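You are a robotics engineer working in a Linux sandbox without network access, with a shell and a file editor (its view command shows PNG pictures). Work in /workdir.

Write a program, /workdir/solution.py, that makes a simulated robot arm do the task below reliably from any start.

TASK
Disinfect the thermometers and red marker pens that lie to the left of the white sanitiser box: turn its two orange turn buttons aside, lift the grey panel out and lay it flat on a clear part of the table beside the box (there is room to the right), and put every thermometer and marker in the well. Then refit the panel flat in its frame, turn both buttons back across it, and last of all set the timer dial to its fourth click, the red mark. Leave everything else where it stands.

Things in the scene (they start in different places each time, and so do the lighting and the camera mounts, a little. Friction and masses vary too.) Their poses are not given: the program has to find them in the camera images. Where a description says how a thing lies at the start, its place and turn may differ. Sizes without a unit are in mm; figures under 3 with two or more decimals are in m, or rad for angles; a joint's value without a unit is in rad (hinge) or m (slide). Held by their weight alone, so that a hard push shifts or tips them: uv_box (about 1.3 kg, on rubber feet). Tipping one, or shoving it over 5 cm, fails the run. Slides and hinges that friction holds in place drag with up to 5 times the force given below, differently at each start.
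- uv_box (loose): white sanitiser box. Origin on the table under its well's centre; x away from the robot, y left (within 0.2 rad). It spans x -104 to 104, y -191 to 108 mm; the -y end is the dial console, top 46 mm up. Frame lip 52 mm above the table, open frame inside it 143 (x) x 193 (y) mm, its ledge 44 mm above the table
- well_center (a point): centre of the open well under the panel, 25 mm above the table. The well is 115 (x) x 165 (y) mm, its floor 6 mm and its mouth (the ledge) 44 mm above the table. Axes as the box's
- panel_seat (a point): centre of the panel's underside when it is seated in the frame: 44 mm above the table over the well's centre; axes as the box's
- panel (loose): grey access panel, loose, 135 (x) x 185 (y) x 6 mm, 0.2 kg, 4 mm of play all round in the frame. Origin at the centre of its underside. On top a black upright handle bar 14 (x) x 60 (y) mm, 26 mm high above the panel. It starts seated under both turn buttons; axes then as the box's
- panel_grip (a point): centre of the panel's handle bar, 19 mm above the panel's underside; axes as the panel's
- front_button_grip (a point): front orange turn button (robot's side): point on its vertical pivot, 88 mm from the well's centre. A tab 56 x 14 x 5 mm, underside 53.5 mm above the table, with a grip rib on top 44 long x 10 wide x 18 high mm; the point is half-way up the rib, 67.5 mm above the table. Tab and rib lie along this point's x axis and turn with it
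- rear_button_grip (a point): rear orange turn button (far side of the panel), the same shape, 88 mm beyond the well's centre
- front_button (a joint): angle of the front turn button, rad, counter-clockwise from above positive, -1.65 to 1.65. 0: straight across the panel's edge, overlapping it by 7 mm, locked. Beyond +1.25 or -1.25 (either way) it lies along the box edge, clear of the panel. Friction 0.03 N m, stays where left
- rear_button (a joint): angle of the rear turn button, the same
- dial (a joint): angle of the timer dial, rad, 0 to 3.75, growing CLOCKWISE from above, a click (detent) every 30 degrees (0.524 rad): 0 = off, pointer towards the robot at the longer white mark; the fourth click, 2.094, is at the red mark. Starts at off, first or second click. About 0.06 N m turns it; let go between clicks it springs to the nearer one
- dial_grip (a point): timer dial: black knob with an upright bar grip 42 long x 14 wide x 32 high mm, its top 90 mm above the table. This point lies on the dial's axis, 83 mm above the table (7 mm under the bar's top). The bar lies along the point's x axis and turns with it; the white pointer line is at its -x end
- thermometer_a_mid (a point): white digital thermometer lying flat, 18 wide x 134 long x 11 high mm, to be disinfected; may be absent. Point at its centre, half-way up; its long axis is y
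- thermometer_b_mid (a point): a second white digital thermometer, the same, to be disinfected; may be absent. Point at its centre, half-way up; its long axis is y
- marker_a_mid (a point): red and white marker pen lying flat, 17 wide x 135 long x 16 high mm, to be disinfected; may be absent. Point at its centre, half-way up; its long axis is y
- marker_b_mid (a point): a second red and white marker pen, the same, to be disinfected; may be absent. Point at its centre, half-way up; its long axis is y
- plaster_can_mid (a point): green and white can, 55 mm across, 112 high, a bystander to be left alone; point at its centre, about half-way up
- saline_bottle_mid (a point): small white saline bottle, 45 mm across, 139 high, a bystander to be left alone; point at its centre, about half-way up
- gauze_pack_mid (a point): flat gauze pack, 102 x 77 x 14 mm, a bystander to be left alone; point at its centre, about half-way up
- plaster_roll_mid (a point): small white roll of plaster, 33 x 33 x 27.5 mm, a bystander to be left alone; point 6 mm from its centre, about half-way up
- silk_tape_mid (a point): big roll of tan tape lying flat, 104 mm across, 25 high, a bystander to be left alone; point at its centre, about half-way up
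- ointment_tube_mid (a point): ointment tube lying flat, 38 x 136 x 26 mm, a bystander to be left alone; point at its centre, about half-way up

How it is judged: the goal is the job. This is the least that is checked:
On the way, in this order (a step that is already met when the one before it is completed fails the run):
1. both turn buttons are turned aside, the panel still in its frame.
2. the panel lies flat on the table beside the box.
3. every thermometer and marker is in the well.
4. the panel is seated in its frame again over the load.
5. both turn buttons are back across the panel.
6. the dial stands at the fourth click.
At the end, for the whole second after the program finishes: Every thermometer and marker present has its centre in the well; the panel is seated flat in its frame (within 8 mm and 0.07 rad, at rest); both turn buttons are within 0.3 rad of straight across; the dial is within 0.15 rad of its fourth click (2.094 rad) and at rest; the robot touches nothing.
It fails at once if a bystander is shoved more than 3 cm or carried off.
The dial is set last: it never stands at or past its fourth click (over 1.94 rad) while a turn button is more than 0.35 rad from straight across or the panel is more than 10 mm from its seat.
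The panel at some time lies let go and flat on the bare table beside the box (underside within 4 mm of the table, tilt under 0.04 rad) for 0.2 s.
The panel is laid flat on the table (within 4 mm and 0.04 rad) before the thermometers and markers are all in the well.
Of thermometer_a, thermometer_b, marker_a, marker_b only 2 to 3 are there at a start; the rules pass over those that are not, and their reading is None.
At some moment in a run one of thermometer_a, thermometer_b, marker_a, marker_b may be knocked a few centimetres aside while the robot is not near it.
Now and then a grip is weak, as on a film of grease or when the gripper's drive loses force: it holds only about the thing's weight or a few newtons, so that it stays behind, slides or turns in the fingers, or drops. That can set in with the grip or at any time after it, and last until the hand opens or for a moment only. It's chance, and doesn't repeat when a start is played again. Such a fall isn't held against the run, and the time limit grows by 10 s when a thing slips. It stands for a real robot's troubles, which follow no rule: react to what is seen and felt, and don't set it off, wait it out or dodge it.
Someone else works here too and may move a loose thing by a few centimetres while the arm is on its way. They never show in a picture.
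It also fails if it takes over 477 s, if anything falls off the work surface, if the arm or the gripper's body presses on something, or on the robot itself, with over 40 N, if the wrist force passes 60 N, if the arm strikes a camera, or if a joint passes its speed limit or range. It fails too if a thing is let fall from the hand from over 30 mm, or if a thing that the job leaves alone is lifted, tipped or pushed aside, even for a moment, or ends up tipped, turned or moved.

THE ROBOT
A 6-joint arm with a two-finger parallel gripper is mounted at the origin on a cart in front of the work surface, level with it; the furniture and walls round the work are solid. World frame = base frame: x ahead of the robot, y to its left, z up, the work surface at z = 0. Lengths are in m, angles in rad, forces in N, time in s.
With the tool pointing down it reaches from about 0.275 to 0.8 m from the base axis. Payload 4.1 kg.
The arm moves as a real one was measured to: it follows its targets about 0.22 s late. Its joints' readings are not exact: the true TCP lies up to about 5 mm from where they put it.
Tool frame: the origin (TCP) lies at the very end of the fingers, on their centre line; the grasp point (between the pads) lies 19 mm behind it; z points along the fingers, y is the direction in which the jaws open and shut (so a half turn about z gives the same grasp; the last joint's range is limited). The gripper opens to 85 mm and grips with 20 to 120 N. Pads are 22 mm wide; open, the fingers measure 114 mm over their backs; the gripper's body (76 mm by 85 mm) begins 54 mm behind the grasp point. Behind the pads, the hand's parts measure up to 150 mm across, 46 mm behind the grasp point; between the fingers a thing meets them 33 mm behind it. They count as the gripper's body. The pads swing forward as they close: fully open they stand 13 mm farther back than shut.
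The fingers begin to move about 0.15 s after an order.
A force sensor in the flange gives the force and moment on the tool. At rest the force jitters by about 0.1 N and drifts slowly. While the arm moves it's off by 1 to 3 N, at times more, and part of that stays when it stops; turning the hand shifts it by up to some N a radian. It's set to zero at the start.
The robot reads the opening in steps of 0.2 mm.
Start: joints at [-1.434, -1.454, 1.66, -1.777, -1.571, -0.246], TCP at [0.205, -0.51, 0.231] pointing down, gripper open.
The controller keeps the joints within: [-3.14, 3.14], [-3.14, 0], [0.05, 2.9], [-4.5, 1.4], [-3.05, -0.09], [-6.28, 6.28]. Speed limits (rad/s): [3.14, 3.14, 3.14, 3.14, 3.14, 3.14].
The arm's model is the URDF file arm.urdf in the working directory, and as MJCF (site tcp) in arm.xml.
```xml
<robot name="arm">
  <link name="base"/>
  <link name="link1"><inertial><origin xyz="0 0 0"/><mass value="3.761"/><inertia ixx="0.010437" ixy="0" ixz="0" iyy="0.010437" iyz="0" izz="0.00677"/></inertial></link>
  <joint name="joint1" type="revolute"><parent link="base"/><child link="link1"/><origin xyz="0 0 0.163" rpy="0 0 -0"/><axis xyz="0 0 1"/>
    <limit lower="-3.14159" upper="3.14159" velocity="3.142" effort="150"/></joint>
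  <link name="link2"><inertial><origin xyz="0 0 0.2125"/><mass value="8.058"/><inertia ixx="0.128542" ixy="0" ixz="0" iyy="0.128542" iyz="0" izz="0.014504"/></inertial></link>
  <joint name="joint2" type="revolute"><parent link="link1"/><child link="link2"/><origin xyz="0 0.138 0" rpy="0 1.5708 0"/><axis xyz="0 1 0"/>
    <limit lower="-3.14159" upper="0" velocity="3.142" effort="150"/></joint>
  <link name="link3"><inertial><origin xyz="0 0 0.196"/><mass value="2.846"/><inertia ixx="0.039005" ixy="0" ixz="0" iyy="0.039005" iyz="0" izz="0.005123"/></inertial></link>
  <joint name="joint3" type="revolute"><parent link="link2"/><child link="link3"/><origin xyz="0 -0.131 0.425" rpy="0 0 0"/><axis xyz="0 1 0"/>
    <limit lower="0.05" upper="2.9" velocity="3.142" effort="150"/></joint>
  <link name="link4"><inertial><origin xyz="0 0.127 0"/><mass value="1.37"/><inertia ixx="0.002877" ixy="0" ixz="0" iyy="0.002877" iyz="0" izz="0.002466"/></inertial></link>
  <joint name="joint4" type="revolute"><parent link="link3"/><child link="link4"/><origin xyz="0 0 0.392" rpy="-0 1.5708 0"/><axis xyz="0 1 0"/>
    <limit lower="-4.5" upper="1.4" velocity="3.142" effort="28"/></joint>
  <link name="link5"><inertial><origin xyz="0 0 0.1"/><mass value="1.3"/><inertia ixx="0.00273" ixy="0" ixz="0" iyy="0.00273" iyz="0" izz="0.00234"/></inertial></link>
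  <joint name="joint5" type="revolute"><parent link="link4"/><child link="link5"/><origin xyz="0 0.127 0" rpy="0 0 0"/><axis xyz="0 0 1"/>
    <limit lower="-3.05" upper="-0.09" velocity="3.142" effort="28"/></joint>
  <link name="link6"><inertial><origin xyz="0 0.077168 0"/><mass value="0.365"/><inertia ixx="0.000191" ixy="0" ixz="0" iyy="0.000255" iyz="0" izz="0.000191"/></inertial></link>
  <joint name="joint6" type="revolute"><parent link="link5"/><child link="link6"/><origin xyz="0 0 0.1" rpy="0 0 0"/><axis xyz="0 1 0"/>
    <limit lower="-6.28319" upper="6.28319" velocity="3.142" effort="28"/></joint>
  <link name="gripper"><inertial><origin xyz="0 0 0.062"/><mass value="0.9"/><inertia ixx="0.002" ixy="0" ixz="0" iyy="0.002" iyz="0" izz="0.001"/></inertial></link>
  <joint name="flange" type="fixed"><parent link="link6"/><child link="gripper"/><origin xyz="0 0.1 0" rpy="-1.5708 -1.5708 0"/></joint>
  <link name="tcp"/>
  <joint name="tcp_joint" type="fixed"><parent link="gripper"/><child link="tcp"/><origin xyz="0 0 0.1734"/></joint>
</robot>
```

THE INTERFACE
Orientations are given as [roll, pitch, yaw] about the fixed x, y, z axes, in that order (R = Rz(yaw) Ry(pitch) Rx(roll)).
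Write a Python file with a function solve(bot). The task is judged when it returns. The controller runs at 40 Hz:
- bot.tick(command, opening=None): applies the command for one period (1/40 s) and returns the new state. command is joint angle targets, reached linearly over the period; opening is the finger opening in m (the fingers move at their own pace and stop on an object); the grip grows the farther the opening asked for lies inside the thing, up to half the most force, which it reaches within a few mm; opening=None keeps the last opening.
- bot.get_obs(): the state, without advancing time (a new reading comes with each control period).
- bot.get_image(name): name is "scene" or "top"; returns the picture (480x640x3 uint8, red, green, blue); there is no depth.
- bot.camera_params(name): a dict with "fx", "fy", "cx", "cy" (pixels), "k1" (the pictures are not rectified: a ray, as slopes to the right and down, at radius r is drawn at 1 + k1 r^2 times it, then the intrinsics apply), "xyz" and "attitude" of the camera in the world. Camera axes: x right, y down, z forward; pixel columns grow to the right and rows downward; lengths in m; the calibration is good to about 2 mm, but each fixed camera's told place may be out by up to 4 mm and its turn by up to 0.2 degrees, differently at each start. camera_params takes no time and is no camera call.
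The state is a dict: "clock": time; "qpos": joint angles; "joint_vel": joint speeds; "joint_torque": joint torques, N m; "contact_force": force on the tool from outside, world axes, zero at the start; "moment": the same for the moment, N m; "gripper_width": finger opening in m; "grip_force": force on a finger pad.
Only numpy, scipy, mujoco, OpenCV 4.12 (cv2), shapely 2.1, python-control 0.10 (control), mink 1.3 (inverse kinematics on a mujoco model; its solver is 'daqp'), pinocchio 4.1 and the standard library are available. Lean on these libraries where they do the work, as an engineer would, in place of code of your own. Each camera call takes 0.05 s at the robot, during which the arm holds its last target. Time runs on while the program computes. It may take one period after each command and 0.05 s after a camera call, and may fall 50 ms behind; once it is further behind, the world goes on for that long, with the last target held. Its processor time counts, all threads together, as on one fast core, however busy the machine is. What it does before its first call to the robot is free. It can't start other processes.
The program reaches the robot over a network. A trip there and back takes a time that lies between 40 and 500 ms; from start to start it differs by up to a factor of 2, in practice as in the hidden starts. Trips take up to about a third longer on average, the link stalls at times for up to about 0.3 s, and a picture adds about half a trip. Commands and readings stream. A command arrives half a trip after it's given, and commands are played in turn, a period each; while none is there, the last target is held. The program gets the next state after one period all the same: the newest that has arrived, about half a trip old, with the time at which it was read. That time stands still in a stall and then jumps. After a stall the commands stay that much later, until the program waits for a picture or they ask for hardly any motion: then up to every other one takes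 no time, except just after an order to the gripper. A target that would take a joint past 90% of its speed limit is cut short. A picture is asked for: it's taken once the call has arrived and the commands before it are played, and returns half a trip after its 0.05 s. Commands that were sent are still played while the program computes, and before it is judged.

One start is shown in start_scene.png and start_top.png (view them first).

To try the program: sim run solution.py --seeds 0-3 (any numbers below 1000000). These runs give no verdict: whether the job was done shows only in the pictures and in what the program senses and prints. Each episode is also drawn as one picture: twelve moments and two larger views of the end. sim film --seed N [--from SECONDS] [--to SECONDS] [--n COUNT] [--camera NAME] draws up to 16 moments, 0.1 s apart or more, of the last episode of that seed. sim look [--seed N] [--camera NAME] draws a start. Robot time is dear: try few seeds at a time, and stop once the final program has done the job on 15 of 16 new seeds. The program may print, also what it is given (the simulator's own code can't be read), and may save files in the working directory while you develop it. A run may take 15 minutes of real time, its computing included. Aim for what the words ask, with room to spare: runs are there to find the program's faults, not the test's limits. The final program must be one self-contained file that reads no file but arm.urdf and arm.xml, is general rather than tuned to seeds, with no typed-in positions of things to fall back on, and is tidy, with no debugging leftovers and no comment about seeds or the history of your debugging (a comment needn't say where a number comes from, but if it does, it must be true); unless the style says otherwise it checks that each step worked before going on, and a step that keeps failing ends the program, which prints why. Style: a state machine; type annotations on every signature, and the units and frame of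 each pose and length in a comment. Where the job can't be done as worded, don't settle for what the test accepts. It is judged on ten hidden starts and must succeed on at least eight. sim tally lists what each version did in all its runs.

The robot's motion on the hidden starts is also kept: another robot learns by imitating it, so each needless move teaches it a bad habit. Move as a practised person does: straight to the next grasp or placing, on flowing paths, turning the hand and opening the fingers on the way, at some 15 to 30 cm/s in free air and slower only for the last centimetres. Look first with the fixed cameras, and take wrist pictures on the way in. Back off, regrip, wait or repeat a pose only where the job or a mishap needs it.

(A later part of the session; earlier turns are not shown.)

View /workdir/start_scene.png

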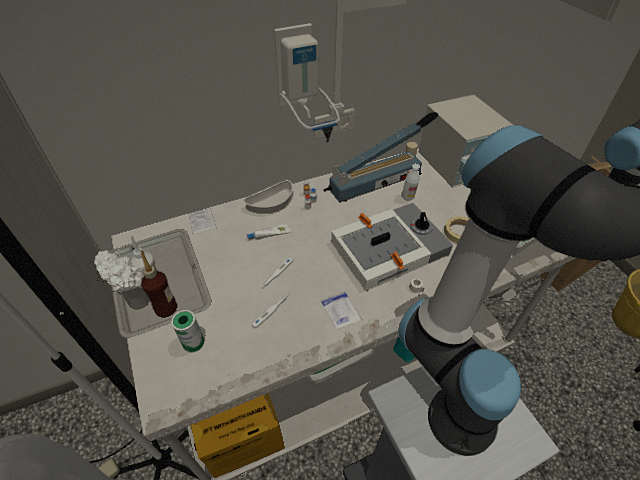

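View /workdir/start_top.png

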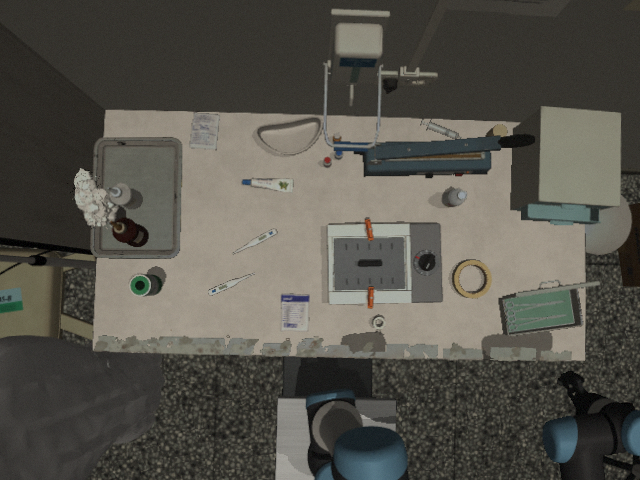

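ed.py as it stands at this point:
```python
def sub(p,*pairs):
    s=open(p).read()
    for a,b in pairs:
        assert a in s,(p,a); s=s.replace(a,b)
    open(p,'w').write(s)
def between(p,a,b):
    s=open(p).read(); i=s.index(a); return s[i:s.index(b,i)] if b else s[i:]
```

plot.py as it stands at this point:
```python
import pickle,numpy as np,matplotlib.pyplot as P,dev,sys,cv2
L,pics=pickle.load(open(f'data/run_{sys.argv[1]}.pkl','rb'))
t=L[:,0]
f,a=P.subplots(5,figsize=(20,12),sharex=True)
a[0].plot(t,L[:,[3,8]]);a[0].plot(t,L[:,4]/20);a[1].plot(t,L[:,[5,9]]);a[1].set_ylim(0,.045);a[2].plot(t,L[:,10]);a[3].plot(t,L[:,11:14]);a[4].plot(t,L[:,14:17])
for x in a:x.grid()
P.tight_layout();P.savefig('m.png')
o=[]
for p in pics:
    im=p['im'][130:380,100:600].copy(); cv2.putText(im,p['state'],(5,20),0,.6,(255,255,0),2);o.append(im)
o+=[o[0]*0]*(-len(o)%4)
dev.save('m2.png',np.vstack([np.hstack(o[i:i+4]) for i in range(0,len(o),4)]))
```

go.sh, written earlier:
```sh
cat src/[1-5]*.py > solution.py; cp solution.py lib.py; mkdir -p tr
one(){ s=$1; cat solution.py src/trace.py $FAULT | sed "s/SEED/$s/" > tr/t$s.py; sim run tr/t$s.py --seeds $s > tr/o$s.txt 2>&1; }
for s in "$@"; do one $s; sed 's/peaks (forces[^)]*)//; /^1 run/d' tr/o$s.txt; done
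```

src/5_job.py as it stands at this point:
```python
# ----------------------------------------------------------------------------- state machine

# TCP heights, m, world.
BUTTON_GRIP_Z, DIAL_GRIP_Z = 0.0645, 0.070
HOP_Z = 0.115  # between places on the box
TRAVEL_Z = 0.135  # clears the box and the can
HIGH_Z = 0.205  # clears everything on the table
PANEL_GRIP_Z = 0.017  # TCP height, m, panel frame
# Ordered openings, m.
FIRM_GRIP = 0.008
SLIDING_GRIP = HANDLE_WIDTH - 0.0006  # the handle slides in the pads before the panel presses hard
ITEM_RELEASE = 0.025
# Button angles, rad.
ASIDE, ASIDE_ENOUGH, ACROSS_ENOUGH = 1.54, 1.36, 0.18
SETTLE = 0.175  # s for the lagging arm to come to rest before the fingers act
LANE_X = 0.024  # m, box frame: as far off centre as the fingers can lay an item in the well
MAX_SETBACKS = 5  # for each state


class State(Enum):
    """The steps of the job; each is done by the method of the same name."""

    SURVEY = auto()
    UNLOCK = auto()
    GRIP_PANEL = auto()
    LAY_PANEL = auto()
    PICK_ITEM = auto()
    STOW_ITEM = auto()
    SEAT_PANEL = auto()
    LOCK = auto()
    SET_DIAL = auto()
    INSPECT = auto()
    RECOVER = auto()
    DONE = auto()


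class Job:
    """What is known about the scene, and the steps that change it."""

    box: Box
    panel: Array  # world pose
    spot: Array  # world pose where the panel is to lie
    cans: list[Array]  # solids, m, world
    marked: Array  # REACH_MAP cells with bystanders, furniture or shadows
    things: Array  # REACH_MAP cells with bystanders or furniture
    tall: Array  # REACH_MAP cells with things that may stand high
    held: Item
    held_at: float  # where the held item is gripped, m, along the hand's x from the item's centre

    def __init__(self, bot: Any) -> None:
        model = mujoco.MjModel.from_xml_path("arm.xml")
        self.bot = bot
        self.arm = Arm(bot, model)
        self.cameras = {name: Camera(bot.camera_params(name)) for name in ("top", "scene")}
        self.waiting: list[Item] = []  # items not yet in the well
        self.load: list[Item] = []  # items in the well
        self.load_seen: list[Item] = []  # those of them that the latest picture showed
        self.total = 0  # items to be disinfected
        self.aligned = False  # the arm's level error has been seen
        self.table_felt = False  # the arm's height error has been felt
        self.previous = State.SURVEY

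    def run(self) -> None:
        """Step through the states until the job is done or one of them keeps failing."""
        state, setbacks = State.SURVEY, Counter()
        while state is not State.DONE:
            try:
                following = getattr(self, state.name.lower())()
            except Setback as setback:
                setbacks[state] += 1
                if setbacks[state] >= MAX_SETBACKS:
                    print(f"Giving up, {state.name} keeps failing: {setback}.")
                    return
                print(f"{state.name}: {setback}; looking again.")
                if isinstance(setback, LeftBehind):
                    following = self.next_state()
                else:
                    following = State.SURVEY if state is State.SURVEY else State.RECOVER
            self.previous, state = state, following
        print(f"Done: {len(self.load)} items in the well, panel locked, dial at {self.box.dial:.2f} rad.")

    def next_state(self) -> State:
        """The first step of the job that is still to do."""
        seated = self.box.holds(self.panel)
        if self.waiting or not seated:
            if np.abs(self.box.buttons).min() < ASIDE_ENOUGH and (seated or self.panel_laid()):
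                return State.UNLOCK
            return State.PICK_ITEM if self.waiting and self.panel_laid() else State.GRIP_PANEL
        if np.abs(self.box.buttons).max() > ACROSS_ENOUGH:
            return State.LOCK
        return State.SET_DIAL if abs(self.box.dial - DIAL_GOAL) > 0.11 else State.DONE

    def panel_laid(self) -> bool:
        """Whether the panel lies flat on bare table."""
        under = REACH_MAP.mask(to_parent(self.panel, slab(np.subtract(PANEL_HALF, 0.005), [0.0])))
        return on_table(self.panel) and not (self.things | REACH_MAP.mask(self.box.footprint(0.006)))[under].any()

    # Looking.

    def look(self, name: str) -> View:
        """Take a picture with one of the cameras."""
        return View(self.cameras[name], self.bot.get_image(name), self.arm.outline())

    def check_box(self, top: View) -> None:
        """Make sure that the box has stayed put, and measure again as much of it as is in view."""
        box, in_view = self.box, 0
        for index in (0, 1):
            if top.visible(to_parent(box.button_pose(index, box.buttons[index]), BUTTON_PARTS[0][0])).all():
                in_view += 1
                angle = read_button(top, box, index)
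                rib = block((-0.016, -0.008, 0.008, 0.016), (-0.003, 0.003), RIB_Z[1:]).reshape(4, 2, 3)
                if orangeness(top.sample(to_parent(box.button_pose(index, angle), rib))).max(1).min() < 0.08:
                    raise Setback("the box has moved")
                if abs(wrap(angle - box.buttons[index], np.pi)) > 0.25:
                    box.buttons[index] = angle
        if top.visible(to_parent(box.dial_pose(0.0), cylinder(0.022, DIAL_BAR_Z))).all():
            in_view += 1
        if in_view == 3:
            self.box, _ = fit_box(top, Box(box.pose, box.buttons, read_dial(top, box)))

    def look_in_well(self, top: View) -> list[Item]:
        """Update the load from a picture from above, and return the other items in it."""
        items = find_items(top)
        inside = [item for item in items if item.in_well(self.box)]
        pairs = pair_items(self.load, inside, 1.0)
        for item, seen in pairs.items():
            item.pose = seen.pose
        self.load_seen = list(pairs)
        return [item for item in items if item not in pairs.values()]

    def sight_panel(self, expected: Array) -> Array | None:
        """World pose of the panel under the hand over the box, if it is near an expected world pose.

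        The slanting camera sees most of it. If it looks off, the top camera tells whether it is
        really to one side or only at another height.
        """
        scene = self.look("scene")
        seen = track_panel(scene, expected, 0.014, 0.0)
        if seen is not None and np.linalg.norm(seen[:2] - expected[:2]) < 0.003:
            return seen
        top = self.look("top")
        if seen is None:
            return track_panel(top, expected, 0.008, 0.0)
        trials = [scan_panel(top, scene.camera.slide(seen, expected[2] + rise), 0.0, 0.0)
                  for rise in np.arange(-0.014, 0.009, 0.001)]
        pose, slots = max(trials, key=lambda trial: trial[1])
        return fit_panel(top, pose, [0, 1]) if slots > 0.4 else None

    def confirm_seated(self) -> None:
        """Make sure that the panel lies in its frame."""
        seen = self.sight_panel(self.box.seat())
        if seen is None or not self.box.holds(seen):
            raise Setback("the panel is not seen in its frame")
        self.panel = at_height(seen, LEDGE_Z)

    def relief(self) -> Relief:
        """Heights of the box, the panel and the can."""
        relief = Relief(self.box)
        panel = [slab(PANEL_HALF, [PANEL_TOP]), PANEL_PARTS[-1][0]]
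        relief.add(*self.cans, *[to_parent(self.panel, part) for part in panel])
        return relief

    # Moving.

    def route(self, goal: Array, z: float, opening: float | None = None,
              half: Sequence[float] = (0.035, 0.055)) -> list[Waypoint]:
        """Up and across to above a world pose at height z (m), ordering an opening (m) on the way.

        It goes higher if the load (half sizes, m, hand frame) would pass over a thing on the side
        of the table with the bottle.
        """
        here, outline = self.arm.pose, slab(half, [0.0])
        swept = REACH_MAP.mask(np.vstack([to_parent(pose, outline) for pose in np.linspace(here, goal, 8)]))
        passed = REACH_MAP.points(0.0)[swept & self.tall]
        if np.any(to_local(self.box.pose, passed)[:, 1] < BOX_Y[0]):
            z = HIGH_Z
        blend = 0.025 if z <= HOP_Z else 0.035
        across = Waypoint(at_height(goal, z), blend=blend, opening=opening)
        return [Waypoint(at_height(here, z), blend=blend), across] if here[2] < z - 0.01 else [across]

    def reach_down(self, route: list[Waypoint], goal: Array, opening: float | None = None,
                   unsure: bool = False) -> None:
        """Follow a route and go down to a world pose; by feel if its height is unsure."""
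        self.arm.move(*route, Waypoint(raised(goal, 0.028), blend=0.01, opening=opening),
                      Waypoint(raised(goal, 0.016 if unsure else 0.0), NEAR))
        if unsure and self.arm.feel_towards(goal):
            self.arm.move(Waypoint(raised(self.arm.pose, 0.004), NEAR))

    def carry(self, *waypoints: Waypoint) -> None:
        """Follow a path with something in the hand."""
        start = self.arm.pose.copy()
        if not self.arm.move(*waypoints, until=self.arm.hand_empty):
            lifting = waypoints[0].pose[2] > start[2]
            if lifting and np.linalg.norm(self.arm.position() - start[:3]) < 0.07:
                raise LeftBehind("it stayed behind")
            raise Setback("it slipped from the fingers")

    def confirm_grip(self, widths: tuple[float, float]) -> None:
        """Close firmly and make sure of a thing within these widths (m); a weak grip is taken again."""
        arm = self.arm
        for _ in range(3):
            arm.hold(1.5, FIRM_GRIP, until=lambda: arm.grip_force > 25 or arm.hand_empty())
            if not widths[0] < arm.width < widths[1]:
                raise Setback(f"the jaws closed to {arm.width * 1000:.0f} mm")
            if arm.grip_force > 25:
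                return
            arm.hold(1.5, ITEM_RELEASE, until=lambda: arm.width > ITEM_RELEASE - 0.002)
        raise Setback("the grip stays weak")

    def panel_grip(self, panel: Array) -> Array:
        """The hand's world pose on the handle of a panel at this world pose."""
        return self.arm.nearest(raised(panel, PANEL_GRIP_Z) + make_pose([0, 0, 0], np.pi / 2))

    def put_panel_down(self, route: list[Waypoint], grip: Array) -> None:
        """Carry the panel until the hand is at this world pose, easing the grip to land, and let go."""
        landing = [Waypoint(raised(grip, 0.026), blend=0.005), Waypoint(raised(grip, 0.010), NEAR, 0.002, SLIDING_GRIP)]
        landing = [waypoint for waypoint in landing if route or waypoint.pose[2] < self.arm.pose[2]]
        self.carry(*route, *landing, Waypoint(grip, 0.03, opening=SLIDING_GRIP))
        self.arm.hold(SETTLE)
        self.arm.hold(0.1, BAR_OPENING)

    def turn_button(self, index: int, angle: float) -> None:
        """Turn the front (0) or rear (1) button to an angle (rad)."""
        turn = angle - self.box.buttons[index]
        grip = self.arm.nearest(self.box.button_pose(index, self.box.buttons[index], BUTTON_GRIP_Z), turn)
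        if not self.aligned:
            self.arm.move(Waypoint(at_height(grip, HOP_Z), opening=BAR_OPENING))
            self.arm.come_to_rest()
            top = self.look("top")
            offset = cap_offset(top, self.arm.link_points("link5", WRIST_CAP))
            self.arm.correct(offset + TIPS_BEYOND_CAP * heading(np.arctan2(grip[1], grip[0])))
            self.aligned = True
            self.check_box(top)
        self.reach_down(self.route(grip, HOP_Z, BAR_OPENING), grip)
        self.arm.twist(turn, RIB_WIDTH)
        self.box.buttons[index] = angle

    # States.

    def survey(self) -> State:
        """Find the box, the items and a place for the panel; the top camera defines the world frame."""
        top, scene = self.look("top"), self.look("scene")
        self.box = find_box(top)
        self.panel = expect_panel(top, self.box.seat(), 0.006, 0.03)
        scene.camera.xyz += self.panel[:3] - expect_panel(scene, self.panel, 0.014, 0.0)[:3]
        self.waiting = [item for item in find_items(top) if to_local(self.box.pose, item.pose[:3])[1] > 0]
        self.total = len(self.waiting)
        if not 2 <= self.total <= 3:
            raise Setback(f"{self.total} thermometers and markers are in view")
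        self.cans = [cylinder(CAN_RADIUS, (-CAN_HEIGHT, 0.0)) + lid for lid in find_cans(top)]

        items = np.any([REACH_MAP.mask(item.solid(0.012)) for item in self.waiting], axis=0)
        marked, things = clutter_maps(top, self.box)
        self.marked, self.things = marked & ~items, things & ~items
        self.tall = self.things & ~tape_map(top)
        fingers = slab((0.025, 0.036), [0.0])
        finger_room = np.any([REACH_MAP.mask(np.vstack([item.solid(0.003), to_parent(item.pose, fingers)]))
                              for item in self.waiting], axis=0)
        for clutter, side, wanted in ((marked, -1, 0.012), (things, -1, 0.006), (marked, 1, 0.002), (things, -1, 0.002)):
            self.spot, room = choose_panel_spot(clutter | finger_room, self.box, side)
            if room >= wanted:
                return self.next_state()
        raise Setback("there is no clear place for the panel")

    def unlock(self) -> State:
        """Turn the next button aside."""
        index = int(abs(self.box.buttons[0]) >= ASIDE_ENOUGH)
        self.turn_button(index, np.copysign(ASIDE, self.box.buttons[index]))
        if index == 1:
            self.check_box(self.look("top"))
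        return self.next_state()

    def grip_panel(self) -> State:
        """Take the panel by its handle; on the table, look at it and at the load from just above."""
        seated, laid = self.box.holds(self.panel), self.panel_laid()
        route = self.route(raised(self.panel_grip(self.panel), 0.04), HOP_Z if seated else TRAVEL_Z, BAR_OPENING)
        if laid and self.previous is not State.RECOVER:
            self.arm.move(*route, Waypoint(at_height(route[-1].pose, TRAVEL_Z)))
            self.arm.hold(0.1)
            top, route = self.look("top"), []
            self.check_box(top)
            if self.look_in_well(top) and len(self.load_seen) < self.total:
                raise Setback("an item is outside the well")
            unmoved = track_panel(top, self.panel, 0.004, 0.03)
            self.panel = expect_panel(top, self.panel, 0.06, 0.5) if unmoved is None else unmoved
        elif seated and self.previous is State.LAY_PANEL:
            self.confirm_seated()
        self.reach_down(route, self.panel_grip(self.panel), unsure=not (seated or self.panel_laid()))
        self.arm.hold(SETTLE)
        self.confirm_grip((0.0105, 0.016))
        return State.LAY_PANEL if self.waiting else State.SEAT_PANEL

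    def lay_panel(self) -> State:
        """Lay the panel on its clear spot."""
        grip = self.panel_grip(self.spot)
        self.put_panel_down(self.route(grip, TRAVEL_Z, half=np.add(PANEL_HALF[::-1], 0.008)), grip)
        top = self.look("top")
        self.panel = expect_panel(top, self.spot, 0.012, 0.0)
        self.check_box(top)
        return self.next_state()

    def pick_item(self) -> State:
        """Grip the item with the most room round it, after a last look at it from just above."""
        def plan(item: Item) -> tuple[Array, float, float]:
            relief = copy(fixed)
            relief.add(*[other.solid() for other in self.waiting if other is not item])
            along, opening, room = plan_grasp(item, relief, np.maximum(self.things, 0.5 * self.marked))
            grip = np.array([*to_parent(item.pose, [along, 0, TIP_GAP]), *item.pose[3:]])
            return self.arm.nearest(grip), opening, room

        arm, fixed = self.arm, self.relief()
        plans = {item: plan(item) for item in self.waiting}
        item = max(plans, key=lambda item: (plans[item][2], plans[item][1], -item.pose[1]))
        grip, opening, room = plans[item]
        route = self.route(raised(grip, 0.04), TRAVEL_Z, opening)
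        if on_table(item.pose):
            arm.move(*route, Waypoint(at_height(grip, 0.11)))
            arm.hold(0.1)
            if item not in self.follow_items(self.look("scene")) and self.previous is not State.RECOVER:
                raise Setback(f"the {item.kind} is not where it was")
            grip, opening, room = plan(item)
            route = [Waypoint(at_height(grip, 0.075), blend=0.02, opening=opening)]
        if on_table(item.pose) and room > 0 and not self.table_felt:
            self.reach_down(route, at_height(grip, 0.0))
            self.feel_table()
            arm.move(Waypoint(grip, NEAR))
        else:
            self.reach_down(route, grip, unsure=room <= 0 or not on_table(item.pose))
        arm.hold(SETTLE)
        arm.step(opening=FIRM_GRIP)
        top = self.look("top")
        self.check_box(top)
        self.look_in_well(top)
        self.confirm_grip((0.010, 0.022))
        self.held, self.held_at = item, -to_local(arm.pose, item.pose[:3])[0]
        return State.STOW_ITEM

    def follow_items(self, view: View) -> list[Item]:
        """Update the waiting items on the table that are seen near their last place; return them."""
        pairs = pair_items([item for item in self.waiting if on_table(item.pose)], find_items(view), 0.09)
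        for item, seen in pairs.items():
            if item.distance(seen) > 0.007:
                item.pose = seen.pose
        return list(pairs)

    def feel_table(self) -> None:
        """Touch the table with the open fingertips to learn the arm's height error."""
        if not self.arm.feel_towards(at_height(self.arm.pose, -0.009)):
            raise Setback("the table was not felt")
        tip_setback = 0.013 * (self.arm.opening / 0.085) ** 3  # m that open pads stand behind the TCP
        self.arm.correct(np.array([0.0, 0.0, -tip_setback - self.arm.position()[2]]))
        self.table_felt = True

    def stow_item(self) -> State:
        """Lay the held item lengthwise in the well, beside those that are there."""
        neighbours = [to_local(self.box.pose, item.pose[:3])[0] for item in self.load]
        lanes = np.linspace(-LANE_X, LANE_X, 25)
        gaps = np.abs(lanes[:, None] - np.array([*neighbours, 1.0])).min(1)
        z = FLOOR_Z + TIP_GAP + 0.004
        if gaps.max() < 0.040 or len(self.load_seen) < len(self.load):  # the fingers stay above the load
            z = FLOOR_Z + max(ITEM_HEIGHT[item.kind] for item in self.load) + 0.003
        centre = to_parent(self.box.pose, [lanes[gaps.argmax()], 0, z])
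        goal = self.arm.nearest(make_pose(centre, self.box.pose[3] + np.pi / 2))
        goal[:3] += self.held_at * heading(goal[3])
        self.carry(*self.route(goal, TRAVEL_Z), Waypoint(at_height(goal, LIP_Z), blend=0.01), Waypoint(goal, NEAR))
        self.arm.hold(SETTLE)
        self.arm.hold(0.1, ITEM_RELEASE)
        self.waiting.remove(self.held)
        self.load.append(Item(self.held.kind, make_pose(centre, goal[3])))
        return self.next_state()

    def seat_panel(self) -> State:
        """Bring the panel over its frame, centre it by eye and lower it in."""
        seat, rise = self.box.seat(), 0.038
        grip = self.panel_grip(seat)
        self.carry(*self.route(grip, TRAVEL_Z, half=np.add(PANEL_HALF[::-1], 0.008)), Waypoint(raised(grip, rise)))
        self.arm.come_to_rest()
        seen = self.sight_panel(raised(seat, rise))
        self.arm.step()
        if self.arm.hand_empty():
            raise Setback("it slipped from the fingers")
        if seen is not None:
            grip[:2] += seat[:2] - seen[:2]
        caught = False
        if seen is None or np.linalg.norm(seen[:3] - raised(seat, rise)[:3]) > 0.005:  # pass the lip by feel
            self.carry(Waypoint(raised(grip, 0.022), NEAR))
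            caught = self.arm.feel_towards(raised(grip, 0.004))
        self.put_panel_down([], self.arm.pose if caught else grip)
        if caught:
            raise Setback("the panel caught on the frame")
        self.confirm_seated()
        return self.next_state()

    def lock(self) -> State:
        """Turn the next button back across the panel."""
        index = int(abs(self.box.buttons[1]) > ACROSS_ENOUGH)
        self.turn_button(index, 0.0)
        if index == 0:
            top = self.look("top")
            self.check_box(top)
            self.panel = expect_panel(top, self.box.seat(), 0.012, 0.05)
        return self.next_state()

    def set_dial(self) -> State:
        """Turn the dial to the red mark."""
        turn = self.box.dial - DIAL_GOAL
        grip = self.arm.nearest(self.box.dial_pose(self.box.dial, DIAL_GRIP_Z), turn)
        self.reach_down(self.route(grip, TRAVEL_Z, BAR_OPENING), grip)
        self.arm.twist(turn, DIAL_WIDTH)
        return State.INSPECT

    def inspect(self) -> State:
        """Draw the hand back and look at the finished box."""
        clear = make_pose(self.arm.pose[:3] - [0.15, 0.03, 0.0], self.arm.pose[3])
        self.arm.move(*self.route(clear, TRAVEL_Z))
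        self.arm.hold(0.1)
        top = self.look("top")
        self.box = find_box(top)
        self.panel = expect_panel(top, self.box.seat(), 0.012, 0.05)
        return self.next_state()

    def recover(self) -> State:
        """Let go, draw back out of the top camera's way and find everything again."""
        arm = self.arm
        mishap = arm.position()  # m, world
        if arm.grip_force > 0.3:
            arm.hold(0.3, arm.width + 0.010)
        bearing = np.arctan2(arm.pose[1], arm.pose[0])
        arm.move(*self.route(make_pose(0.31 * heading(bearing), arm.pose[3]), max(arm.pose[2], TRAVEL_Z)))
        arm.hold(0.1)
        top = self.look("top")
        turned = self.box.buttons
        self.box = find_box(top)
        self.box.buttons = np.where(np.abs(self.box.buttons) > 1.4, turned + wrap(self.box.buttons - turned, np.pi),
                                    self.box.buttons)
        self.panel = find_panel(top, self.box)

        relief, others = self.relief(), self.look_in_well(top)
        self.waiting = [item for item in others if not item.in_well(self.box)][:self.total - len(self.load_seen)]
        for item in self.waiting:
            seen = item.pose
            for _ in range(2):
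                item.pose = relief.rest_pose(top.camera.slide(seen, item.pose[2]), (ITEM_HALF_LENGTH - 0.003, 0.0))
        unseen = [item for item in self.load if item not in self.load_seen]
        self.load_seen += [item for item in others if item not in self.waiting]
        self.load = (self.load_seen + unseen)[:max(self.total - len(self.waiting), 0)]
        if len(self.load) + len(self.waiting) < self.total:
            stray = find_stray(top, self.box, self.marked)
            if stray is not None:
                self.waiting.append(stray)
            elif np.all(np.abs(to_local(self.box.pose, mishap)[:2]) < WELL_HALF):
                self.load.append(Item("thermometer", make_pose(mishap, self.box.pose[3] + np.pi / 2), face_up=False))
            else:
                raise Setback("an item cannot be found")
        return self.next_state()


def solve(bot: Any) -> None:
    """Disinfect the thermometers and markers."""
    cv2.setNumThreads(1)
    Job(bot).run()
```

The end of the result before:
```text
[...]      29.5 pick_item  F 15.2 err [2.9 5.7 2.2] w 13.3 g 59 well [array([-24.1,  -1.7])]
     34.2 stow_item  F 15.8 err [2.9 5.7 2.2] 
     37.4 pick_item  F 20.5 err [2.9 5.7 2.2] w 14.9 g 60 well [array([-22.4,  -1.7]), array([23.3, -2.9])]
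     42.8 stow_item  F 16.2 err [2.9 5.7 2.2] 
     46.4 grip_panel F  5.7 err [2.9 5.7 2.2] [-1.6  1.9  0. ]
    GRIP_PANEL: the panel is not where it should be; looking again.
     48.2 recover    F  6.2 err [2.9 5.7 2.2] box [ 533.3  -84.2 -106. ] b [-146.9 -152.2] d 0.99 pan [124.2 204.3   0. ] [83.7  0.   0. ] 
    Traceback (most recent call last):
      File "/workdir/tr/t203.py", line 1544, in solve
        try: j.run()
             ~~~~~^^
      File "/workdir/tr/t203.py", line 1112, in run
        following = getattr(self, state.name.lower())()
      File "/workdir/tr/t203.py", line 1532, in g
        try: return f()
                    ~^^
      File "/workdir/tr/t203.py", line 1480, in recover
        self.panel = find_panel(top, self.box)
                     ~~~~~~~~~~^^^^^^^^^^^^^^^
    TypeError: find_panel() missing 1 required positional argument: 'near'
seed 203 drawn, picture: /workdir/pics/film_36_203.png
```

```bash
cd /workdir; python3 - <<'E'
from ed import *
p='src/5_job.py'
sub(p,('find_panel(top, self.box)','find_panel(top, self.box, self.panel[:3])'),
('''    def sight_panel(self''','''    def view_of_panel(self, top: View, panel: Array) -> View:
        """The picture from above, or a slanting one if the wrist hides a panel at this world pose."""
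        return top if top.visible(to_parent(panel, SLOTS)).sum() >= 3 else self.look("scene")

    def sight_panel(self'''),
('''            unmoved = track_panel(top, self.panel, 0.004, 0.03)
            self.panel = expect_panel(top,''','''            view = self.view_of_panel(top, self.panel)
            unmoved = track_panel(view, self.panel, 0.004, 0.03)
            self.panel = expect_panel(view,'''),
('expect_panel(top, self.spot,','expect_panel(self.view_of_panel(top, self.spot), self.spot,'),
('''            arm.move(*route, Waypoint(at_height(grip, 0.11)))
''','''            sight_line = grip[:2] - self.cameras["scene"].xyz[:2]
            pause = at_height(grip, 0.088)  # a little behind the item, so as not to hide it
            pause[:2] += 0.022 * sight_line / np.linalg.norm(sight_line)
            arm.move(*self.route(pause, TRAVEL_Z, opening), Waypoint(pause))
'''),
('route = [Waypoint(at_height(grip, 0.075), blend=0.02, opening=opening)]','''route = [Waypoint(at_height(grip, 0.078), blend=0.015, opening=opening)]
        else:
            route = self.route(raised(grip, 0.04), TRAVEL_Z, opening)'''),
('''        route = self.route(raised(grip, 0.04), TRAVEL_Z, opening)
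        if on_table(item.pose):''','        if on_table(item.pose):'))
E
python3 -c "
import pickle,numpy as np
L,p=pickle.load(open('data/run_203.pkl','rb'));i=np.searchsorted(L[:,0],32.2);print(L[i-3:i+1][:,[0,6,7,8]],[q['pose'][:3] for q in p if q['state']=='pick_item'][2])"
cat > src/fault1.py <<'E'
_done=set()
def FAULT(j,state,st):
    y=to_local(j.box.pose,j.arm.pose[:3])[1] if hasattr(j,'box') else 0
    hit={'lay_panel':y<-.10,'stow_item':y<.12 and j.arm.pose[2]>.1,'seat_panel':y>-.09}.get(state)
    if hit and state not in _done:
        _done.add(state); print('   forced drop in',state)
        j.bot.tick(j.arm.ordered.q,.024)
        for _ in range(8): j.bot.tick(j.arm.ordered.q)
        j.bot.tick(j.arm.ordered.q,j.arm.opening)
E
FAULT=src/fault1.py bash go.sh 4; python3 plot.py 4
```

View /workdir/m2.png

```text
[[31.7333      0.43176179  0.19941187  0.13501774]
 [31.7583      0.42982797  0.20607144  0.13503557]
 [31.7833      0.42789144  0.21269856  0.13504711]
 [32.375       0.40693682  0.27975844  0.11126569]] [0.40668011 0.28061135 0.11      ]
seed 4: ran (25.36 s, 0.62 s of it while the program computed)
  : {'wrist_N': 12.36, 'joint_speed': 0.51}
  printed:
      0.0 survey     F  0.0 err [0. 0. 0.] box [ 521.4  144.3 -171.5] b [18.7  1.5] d 1.05 pan [ 0.  -0.5 44. ] [-17.1   0.    0. ] m[599.4 310.3   0.  330. ] t[ 382.9  313.8    0.  3690. ]
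       cap [-1.2  2.5  0. ]
      0.0 unlock     F 11.2 err [-1.2  2.9  0. ] 
      9.5 unlock     F 10.5 err [-0.9  2.6  0. ] 
     14.4 grip_panel F 21.0 err [-0.9  2.6  0. ] 
       forced drop in lay_panel
     17.1 lay_panel  F 13.3 err [-0.9  2.6  0. ] 
    LAY_PANEL: it slipped from the fingers; looking again.
     18.9 recover    F  2.8 err [-0.9  2.6  0. ] box [ 521.4  144.3 -171.5] b [154. 154.] d 1.05 pan [ 0.  -0.5 44. ] [-17.1   0.    0. ] m[599.4 310.3   0.  330. ] t[ 382.9  313.8    0.  3690. ]
    RECOVER: the sanitiser box is not recognised; looking again.
     20.4 recover    F  2.4 err [-0.9  2.6  0. ] box [ 521.4  144.3 -171.5] b [154. 154.] d 1.05 pan [ 0.  -0.5 44. ] [-17.1   0.    0. ] m[599.4 310.3   0.  330. ] t[ 382.9  313.8    0.  3690. ]
    RECOVER: the sanitiser box is not recognised; looking again.
     21.2 recover    F  2.2 err [-0.9  2.6  0. ] box [ 521.4  144.3 -171.5] b [154. 154.] d 1.05 pan [ 0.  -0.5 44. ] [-17.1   0.    0. ] m[599.4 310.3   0.  330. ] t[ 382.9  313.8    0.  3690. ]
    RECOVER: the sanitiser box is not recognised; looking again.
     21.9 recover    F  2.2 err [-0.9  2.6  0. ] box [ 521.4  144.3 -171.5] b [154. 154.] d 1.05 pan [ 0.  -0.5 44. ] [-17.1   0.    0. ] m[599.4 310.3   0.  330. ] t[ 382.9  313.8    0.  3690. ]
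    RECOVER: the sanitiser box is not recognised; looking again.
     22.6 recover    F  2.1 err [-0.9  2.6  0. ] box [ 521.4  144.3 -171.5] b [154. 154.] d 1.05 pan [ 0.  -0.5 44. ] [-17.1   0.    0. ] m[599.4 310.3   0.  330. ] t[ 382.9  313.8    0.  3690. ]
    Giving up, RECOVER keeps failing: the sanitiser box is not recognised.
seed 4 drawn, picture: /workdir/pics/film_37_4.png
```

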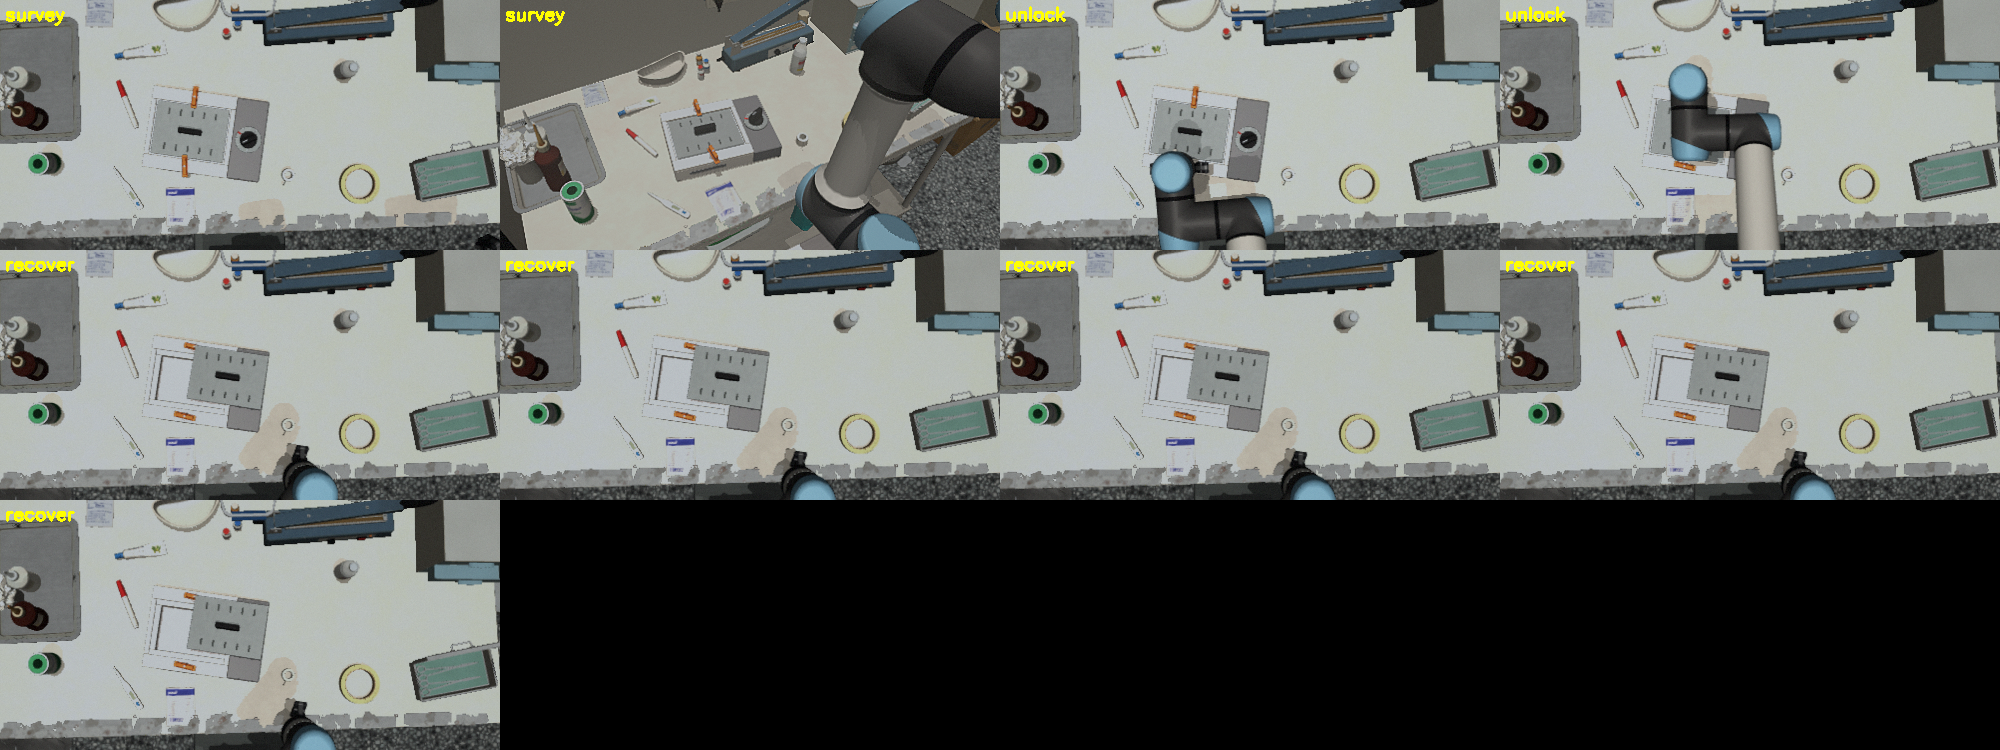

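```bash
cd /workdir; python3 - <<'E'
from ed import *
p='src/5_job.py'
sub(p,(between(p,'        turned = self.box.buttons','        relief, others ='),'''        self.refind_box_and_panel(top)
        self.refind_items(top, mishap)
        return self.next_state()

    def refind_box_and_panel(self, top: View) -> None:
        """Find both afresh; a box that the fallen panel partly covers is taken to be where it was."""
        try:
            box = find_box(top)
        except Setback:
            box = self.box
        self.panel = find_panel(top, box, self.panel[:3])
        if box.holds(self.panel) or on_table(self.panel):
            same_side = self.box.buttons + wrap(box.buttons - self.box.buttons, np.pi)  # a rib's ends look alike
            self.box = Box(box.pose, np.where(np.abs(box.buttons) > 1.4, same_side, box.buttons), box.dial)
        elif box is not self.box:
            self.panel = find_panel(top, self.box, self.panel[:3])

    def refind_items(self, top: View, mishap: Array) -> None:
        """Account for every item after a mishap with the hand at this world point (m)."""
'''),('''                raise Setback("an item cannot be found")
        return self.next_state()
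''','''                raise Setback("an item cannot be found")
'''))
E
cat src/[1-5]*.py > lib.py; python3 - <<'E'
import pickle,time
from lib import *
np.set_printoptions(precision=3,suppress=True)
L,pics=pickle.load(open('data/run_4.pkl','rb'));V=lambda p:View(Camera(p['cam']),p['im'],p['outline'])
b=find_box(V(pics[0]));b.buttons[:]=1.54
for p in pics[4:7]: t=time.time();q=find_panel(V(p),b,b.pose[:3]);print(q,scan_panel(V(p),q,0,0)[1],time.time()-t)
E
FAULT=src/fault1.py bash go.sh 4; python3 plot.py 4
```

View /workdir/m2.png

```text
[ 0.528  0.048  0.086 -0.186 -0.049  0.07 ] 9.984845161437988 0.34306955337524414
[ 0.527  0.049  0.086 -0.186 -0.036  0.082] 9.986433029174805 0.2939903736114502
[ 0.527  0.049  0.086 -0.185 -0.036  0.082] 9.987377166748047 0.3080277442932129
seed 4: ran (118.5 s, 4.07 s of it while the program computed)
  : {'wrist_N': 17.45, 'joint_speed': 0.51}
  printed:
      0.0 survey     F  0.0 err [0. 0. 0.] box [ 521.4  144.3 -171.5] b [18.7  1.5] d 1.05 pan [ 0.  -0.5 44. ] [-17.1   0.    0. ] m[599.4 310.3   0.  330. ] t[ 382.9  313.8    0.  3690. ]
       cap [-1.2  2.5  0. ]
      0.0 unlock     F 10.9 err [-1.2  2.9  0. ] 
      9.1 unlock     F 11.0 err [-1.   2.6  0. ] 
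     14.1 grip_panel F 19.9 err [-1.   2.6  0. ] 
       forced drop in lay_panel
     16.8 lay_panel  F 10.2 err [-1.   2.6  0. ] 
    LAY_PANEL: it slipped from the fingers; looking again.
     18.5 recover    F  3.1 err [-1.   2.6  0. ] box [ 521.4  144.3 -171.5] b [154. 154.] d 1.05 pan [ 22.4 -93.9  86.2] [-18.6  -4.9   7. ] m[599.4 310.3   0.  330. ] t[ 382.9  313.8    0.  3690. ]
     20.1 grip_panel F  5.3 err [-1.   2.6  0. ] 
     31.9 lay_panel  F  4.2 err [-1.   2.6  0. ] [-0.3 -1.1  0. ]
     34.2 pick_item  F  8.9 err [-1.   2.6  2.3] w 14.5 g 34 well []
       forced drop in stow_item
     43.5 stow_item  F  6.8 err [-1.   2.6  2.3] 
    STOW_ITEM: it slipped from the fingers; looking again.
     45.4 recover    F  4.7 err [-1.   2.6  2.3] box [ 521.4  144.5 -171.1] b [148.4 147.9] d 1.05 pan [  77.6 -324.3    0. ] [-18.4   0.    0. ] m[520.8 333.6   0.  620. ] t[ 382.9  313.8    0.  3690. ]
     46.7 pick_item  F 10.8 err [-1.   2.6  2.3] w 15.2 g 59 well []
     52.3 stow_item  F 13.3 err [-1.   2.6  2.3] 
     55.0 pick_item  F 13.8 err [-1.   2.6  2.3] w 14.7 g 44 well [array([-25.9,  -0.6])]
     59.3 stow_item  F 10.7 err [-1.   2.6  2.3] 
     61.9 grip_panel F  9.8 err [-1.   2.6  2.3] [ -1.4  -0.6 -18.3]
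       forced drop in seat_panel
       sight None
     66.4 seat_panel F 12.3 err [-1.   2.6  2.3] [  77.7 -324.6    0. ]
    SEAT_PANEL: it slipped from the fingers; looking again.
     70.4 recover    F  3.1 err [-1.   2.6  2.3] box [ 521.4  144.5 -171.3] b [148.3 147.4] d 1.05 pan [ -0.2 -75.1  74. ] [-26.7 -28.7   0.9] 
     71.9 grip_panel F 22.0 err [-1.   2.6  2.3] 
       sight [  2.9   0.3 -11. ]
     84.5 seat_panel F 18.2 err [-1.   2.6  2.3] [ -0.2 -75.1  74. ]
    SEAT_PANEL: the panel caught on the frame; looking again.
     97.6 recover    F  8.5 err [-1.   2.6  2.3] box [ 521.9  144.4 -171.2] b [148.7 147.4] d 1.08 pan [-2.7  2.5 44. ] [-18.7   0.    0. ] 
     99.3 lock       F  6.9 err [-1.2  2.5  2.3] 
    104.9 lock       F  7.1 err [-1.4  3.1  2.3] 
    109.9 set_dial   F 10.9 err [-1.2  2.9  2.3] 
    114.8 inspect    F  8.4 err [-1.2  2.9  2.3] box [ 521.8  144.2 -171. ] b [8.1 2.7] d 2.12 pan [-2.6  2.6 44. ] [-18.7   0.    0. ] 
    Done: 2 items in the well, panel locked, dial at 2.12 rad.
seed 4 drawn, picture: /workdir/pics/film_38_4.png
```

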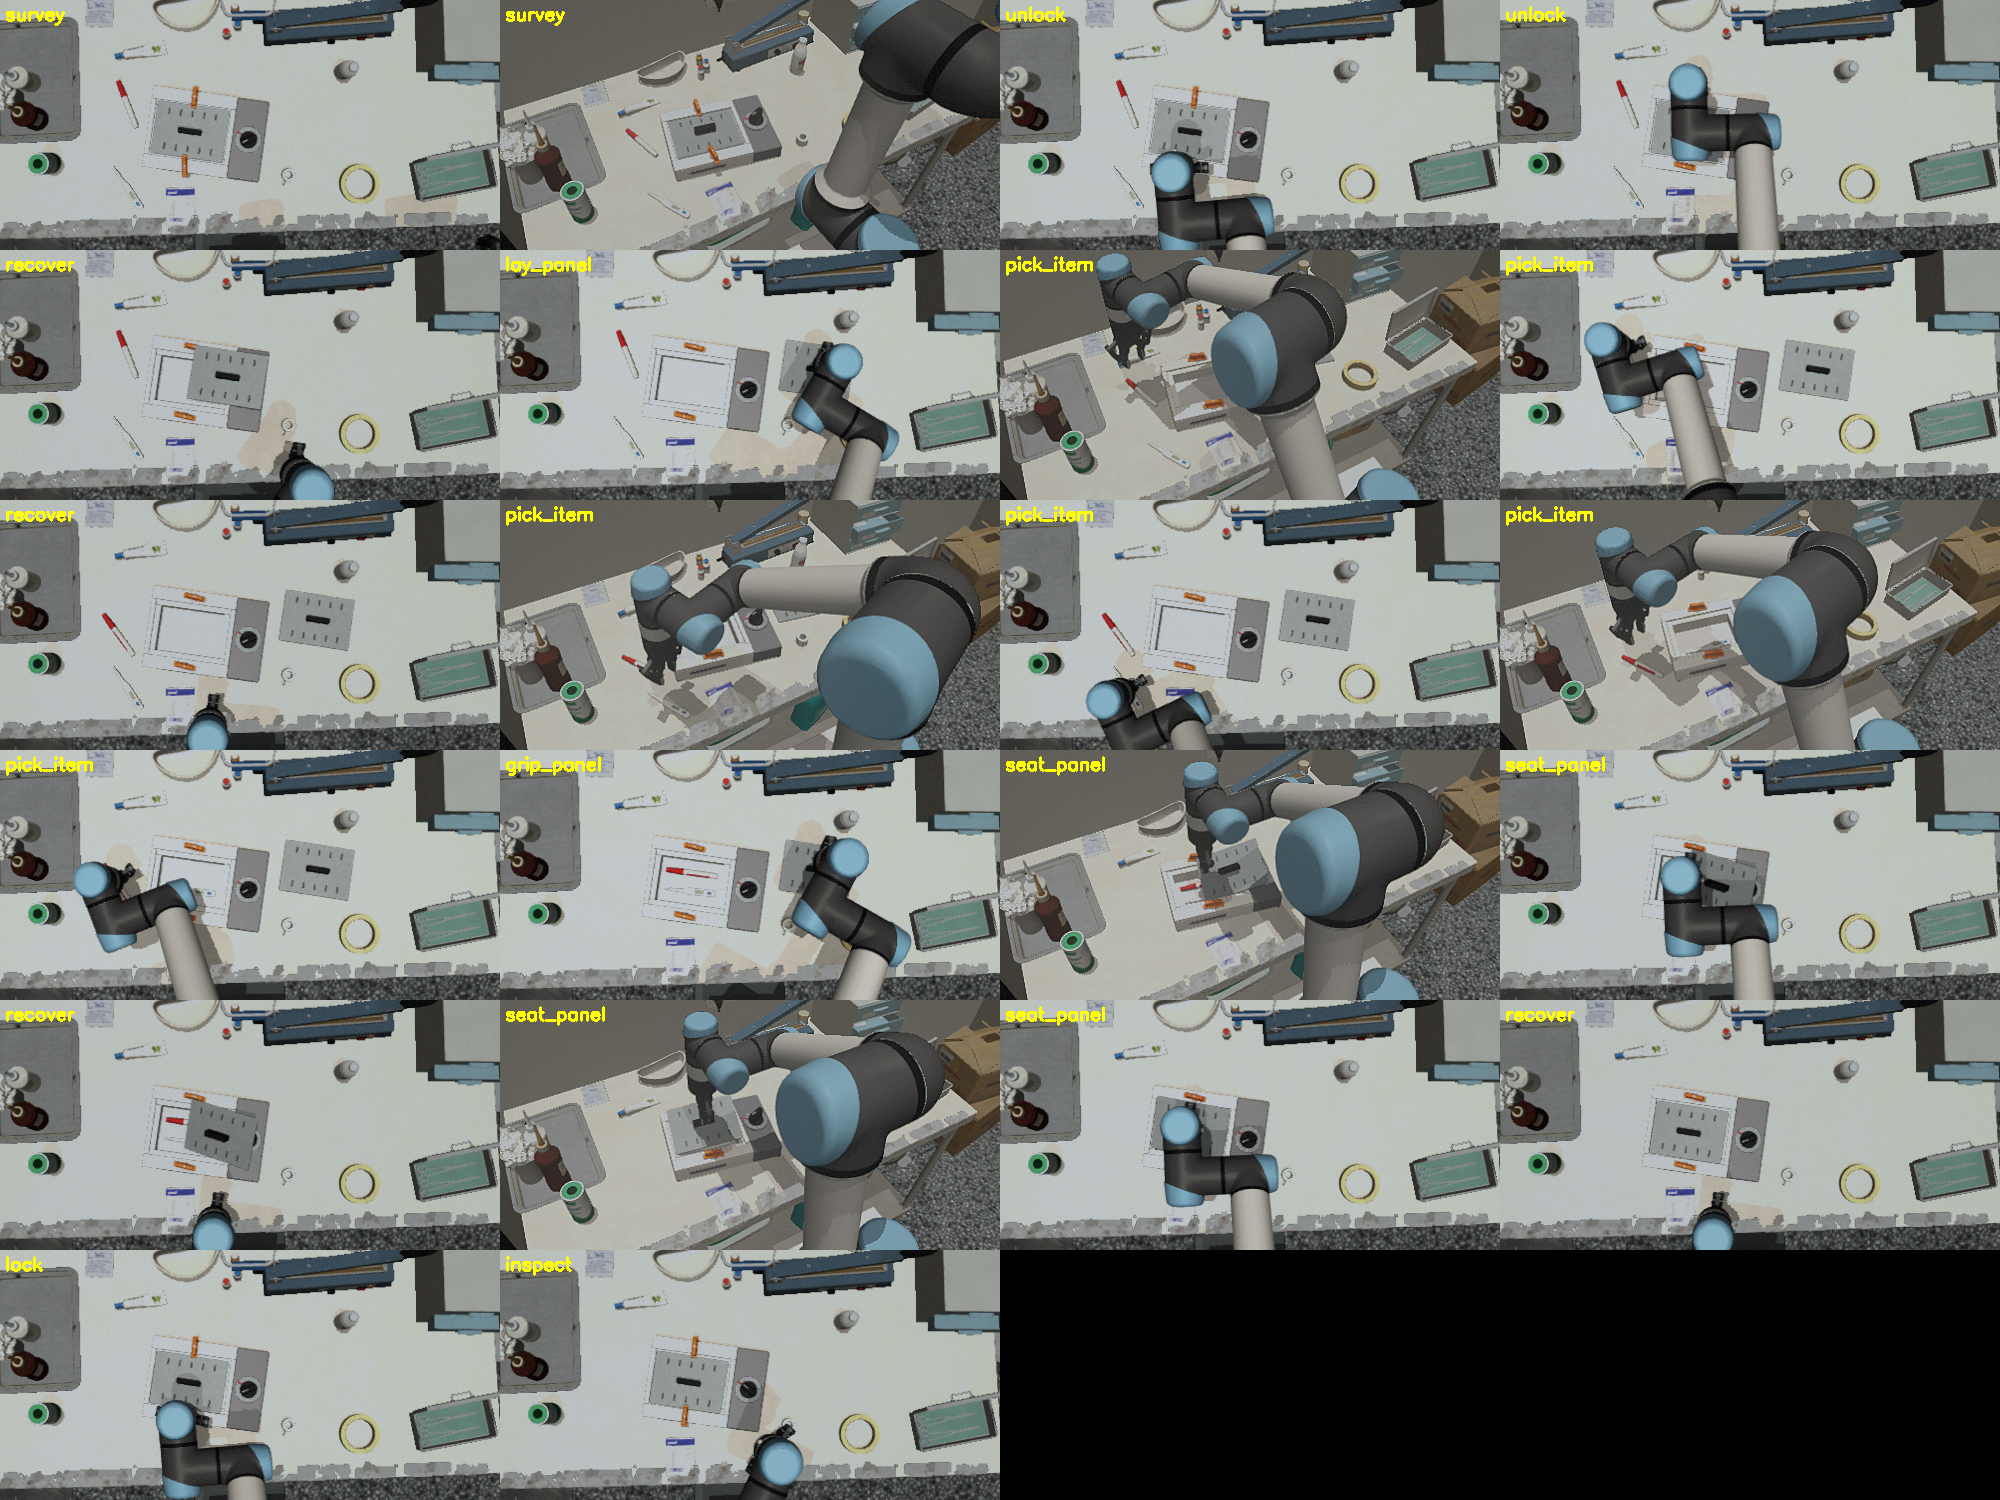

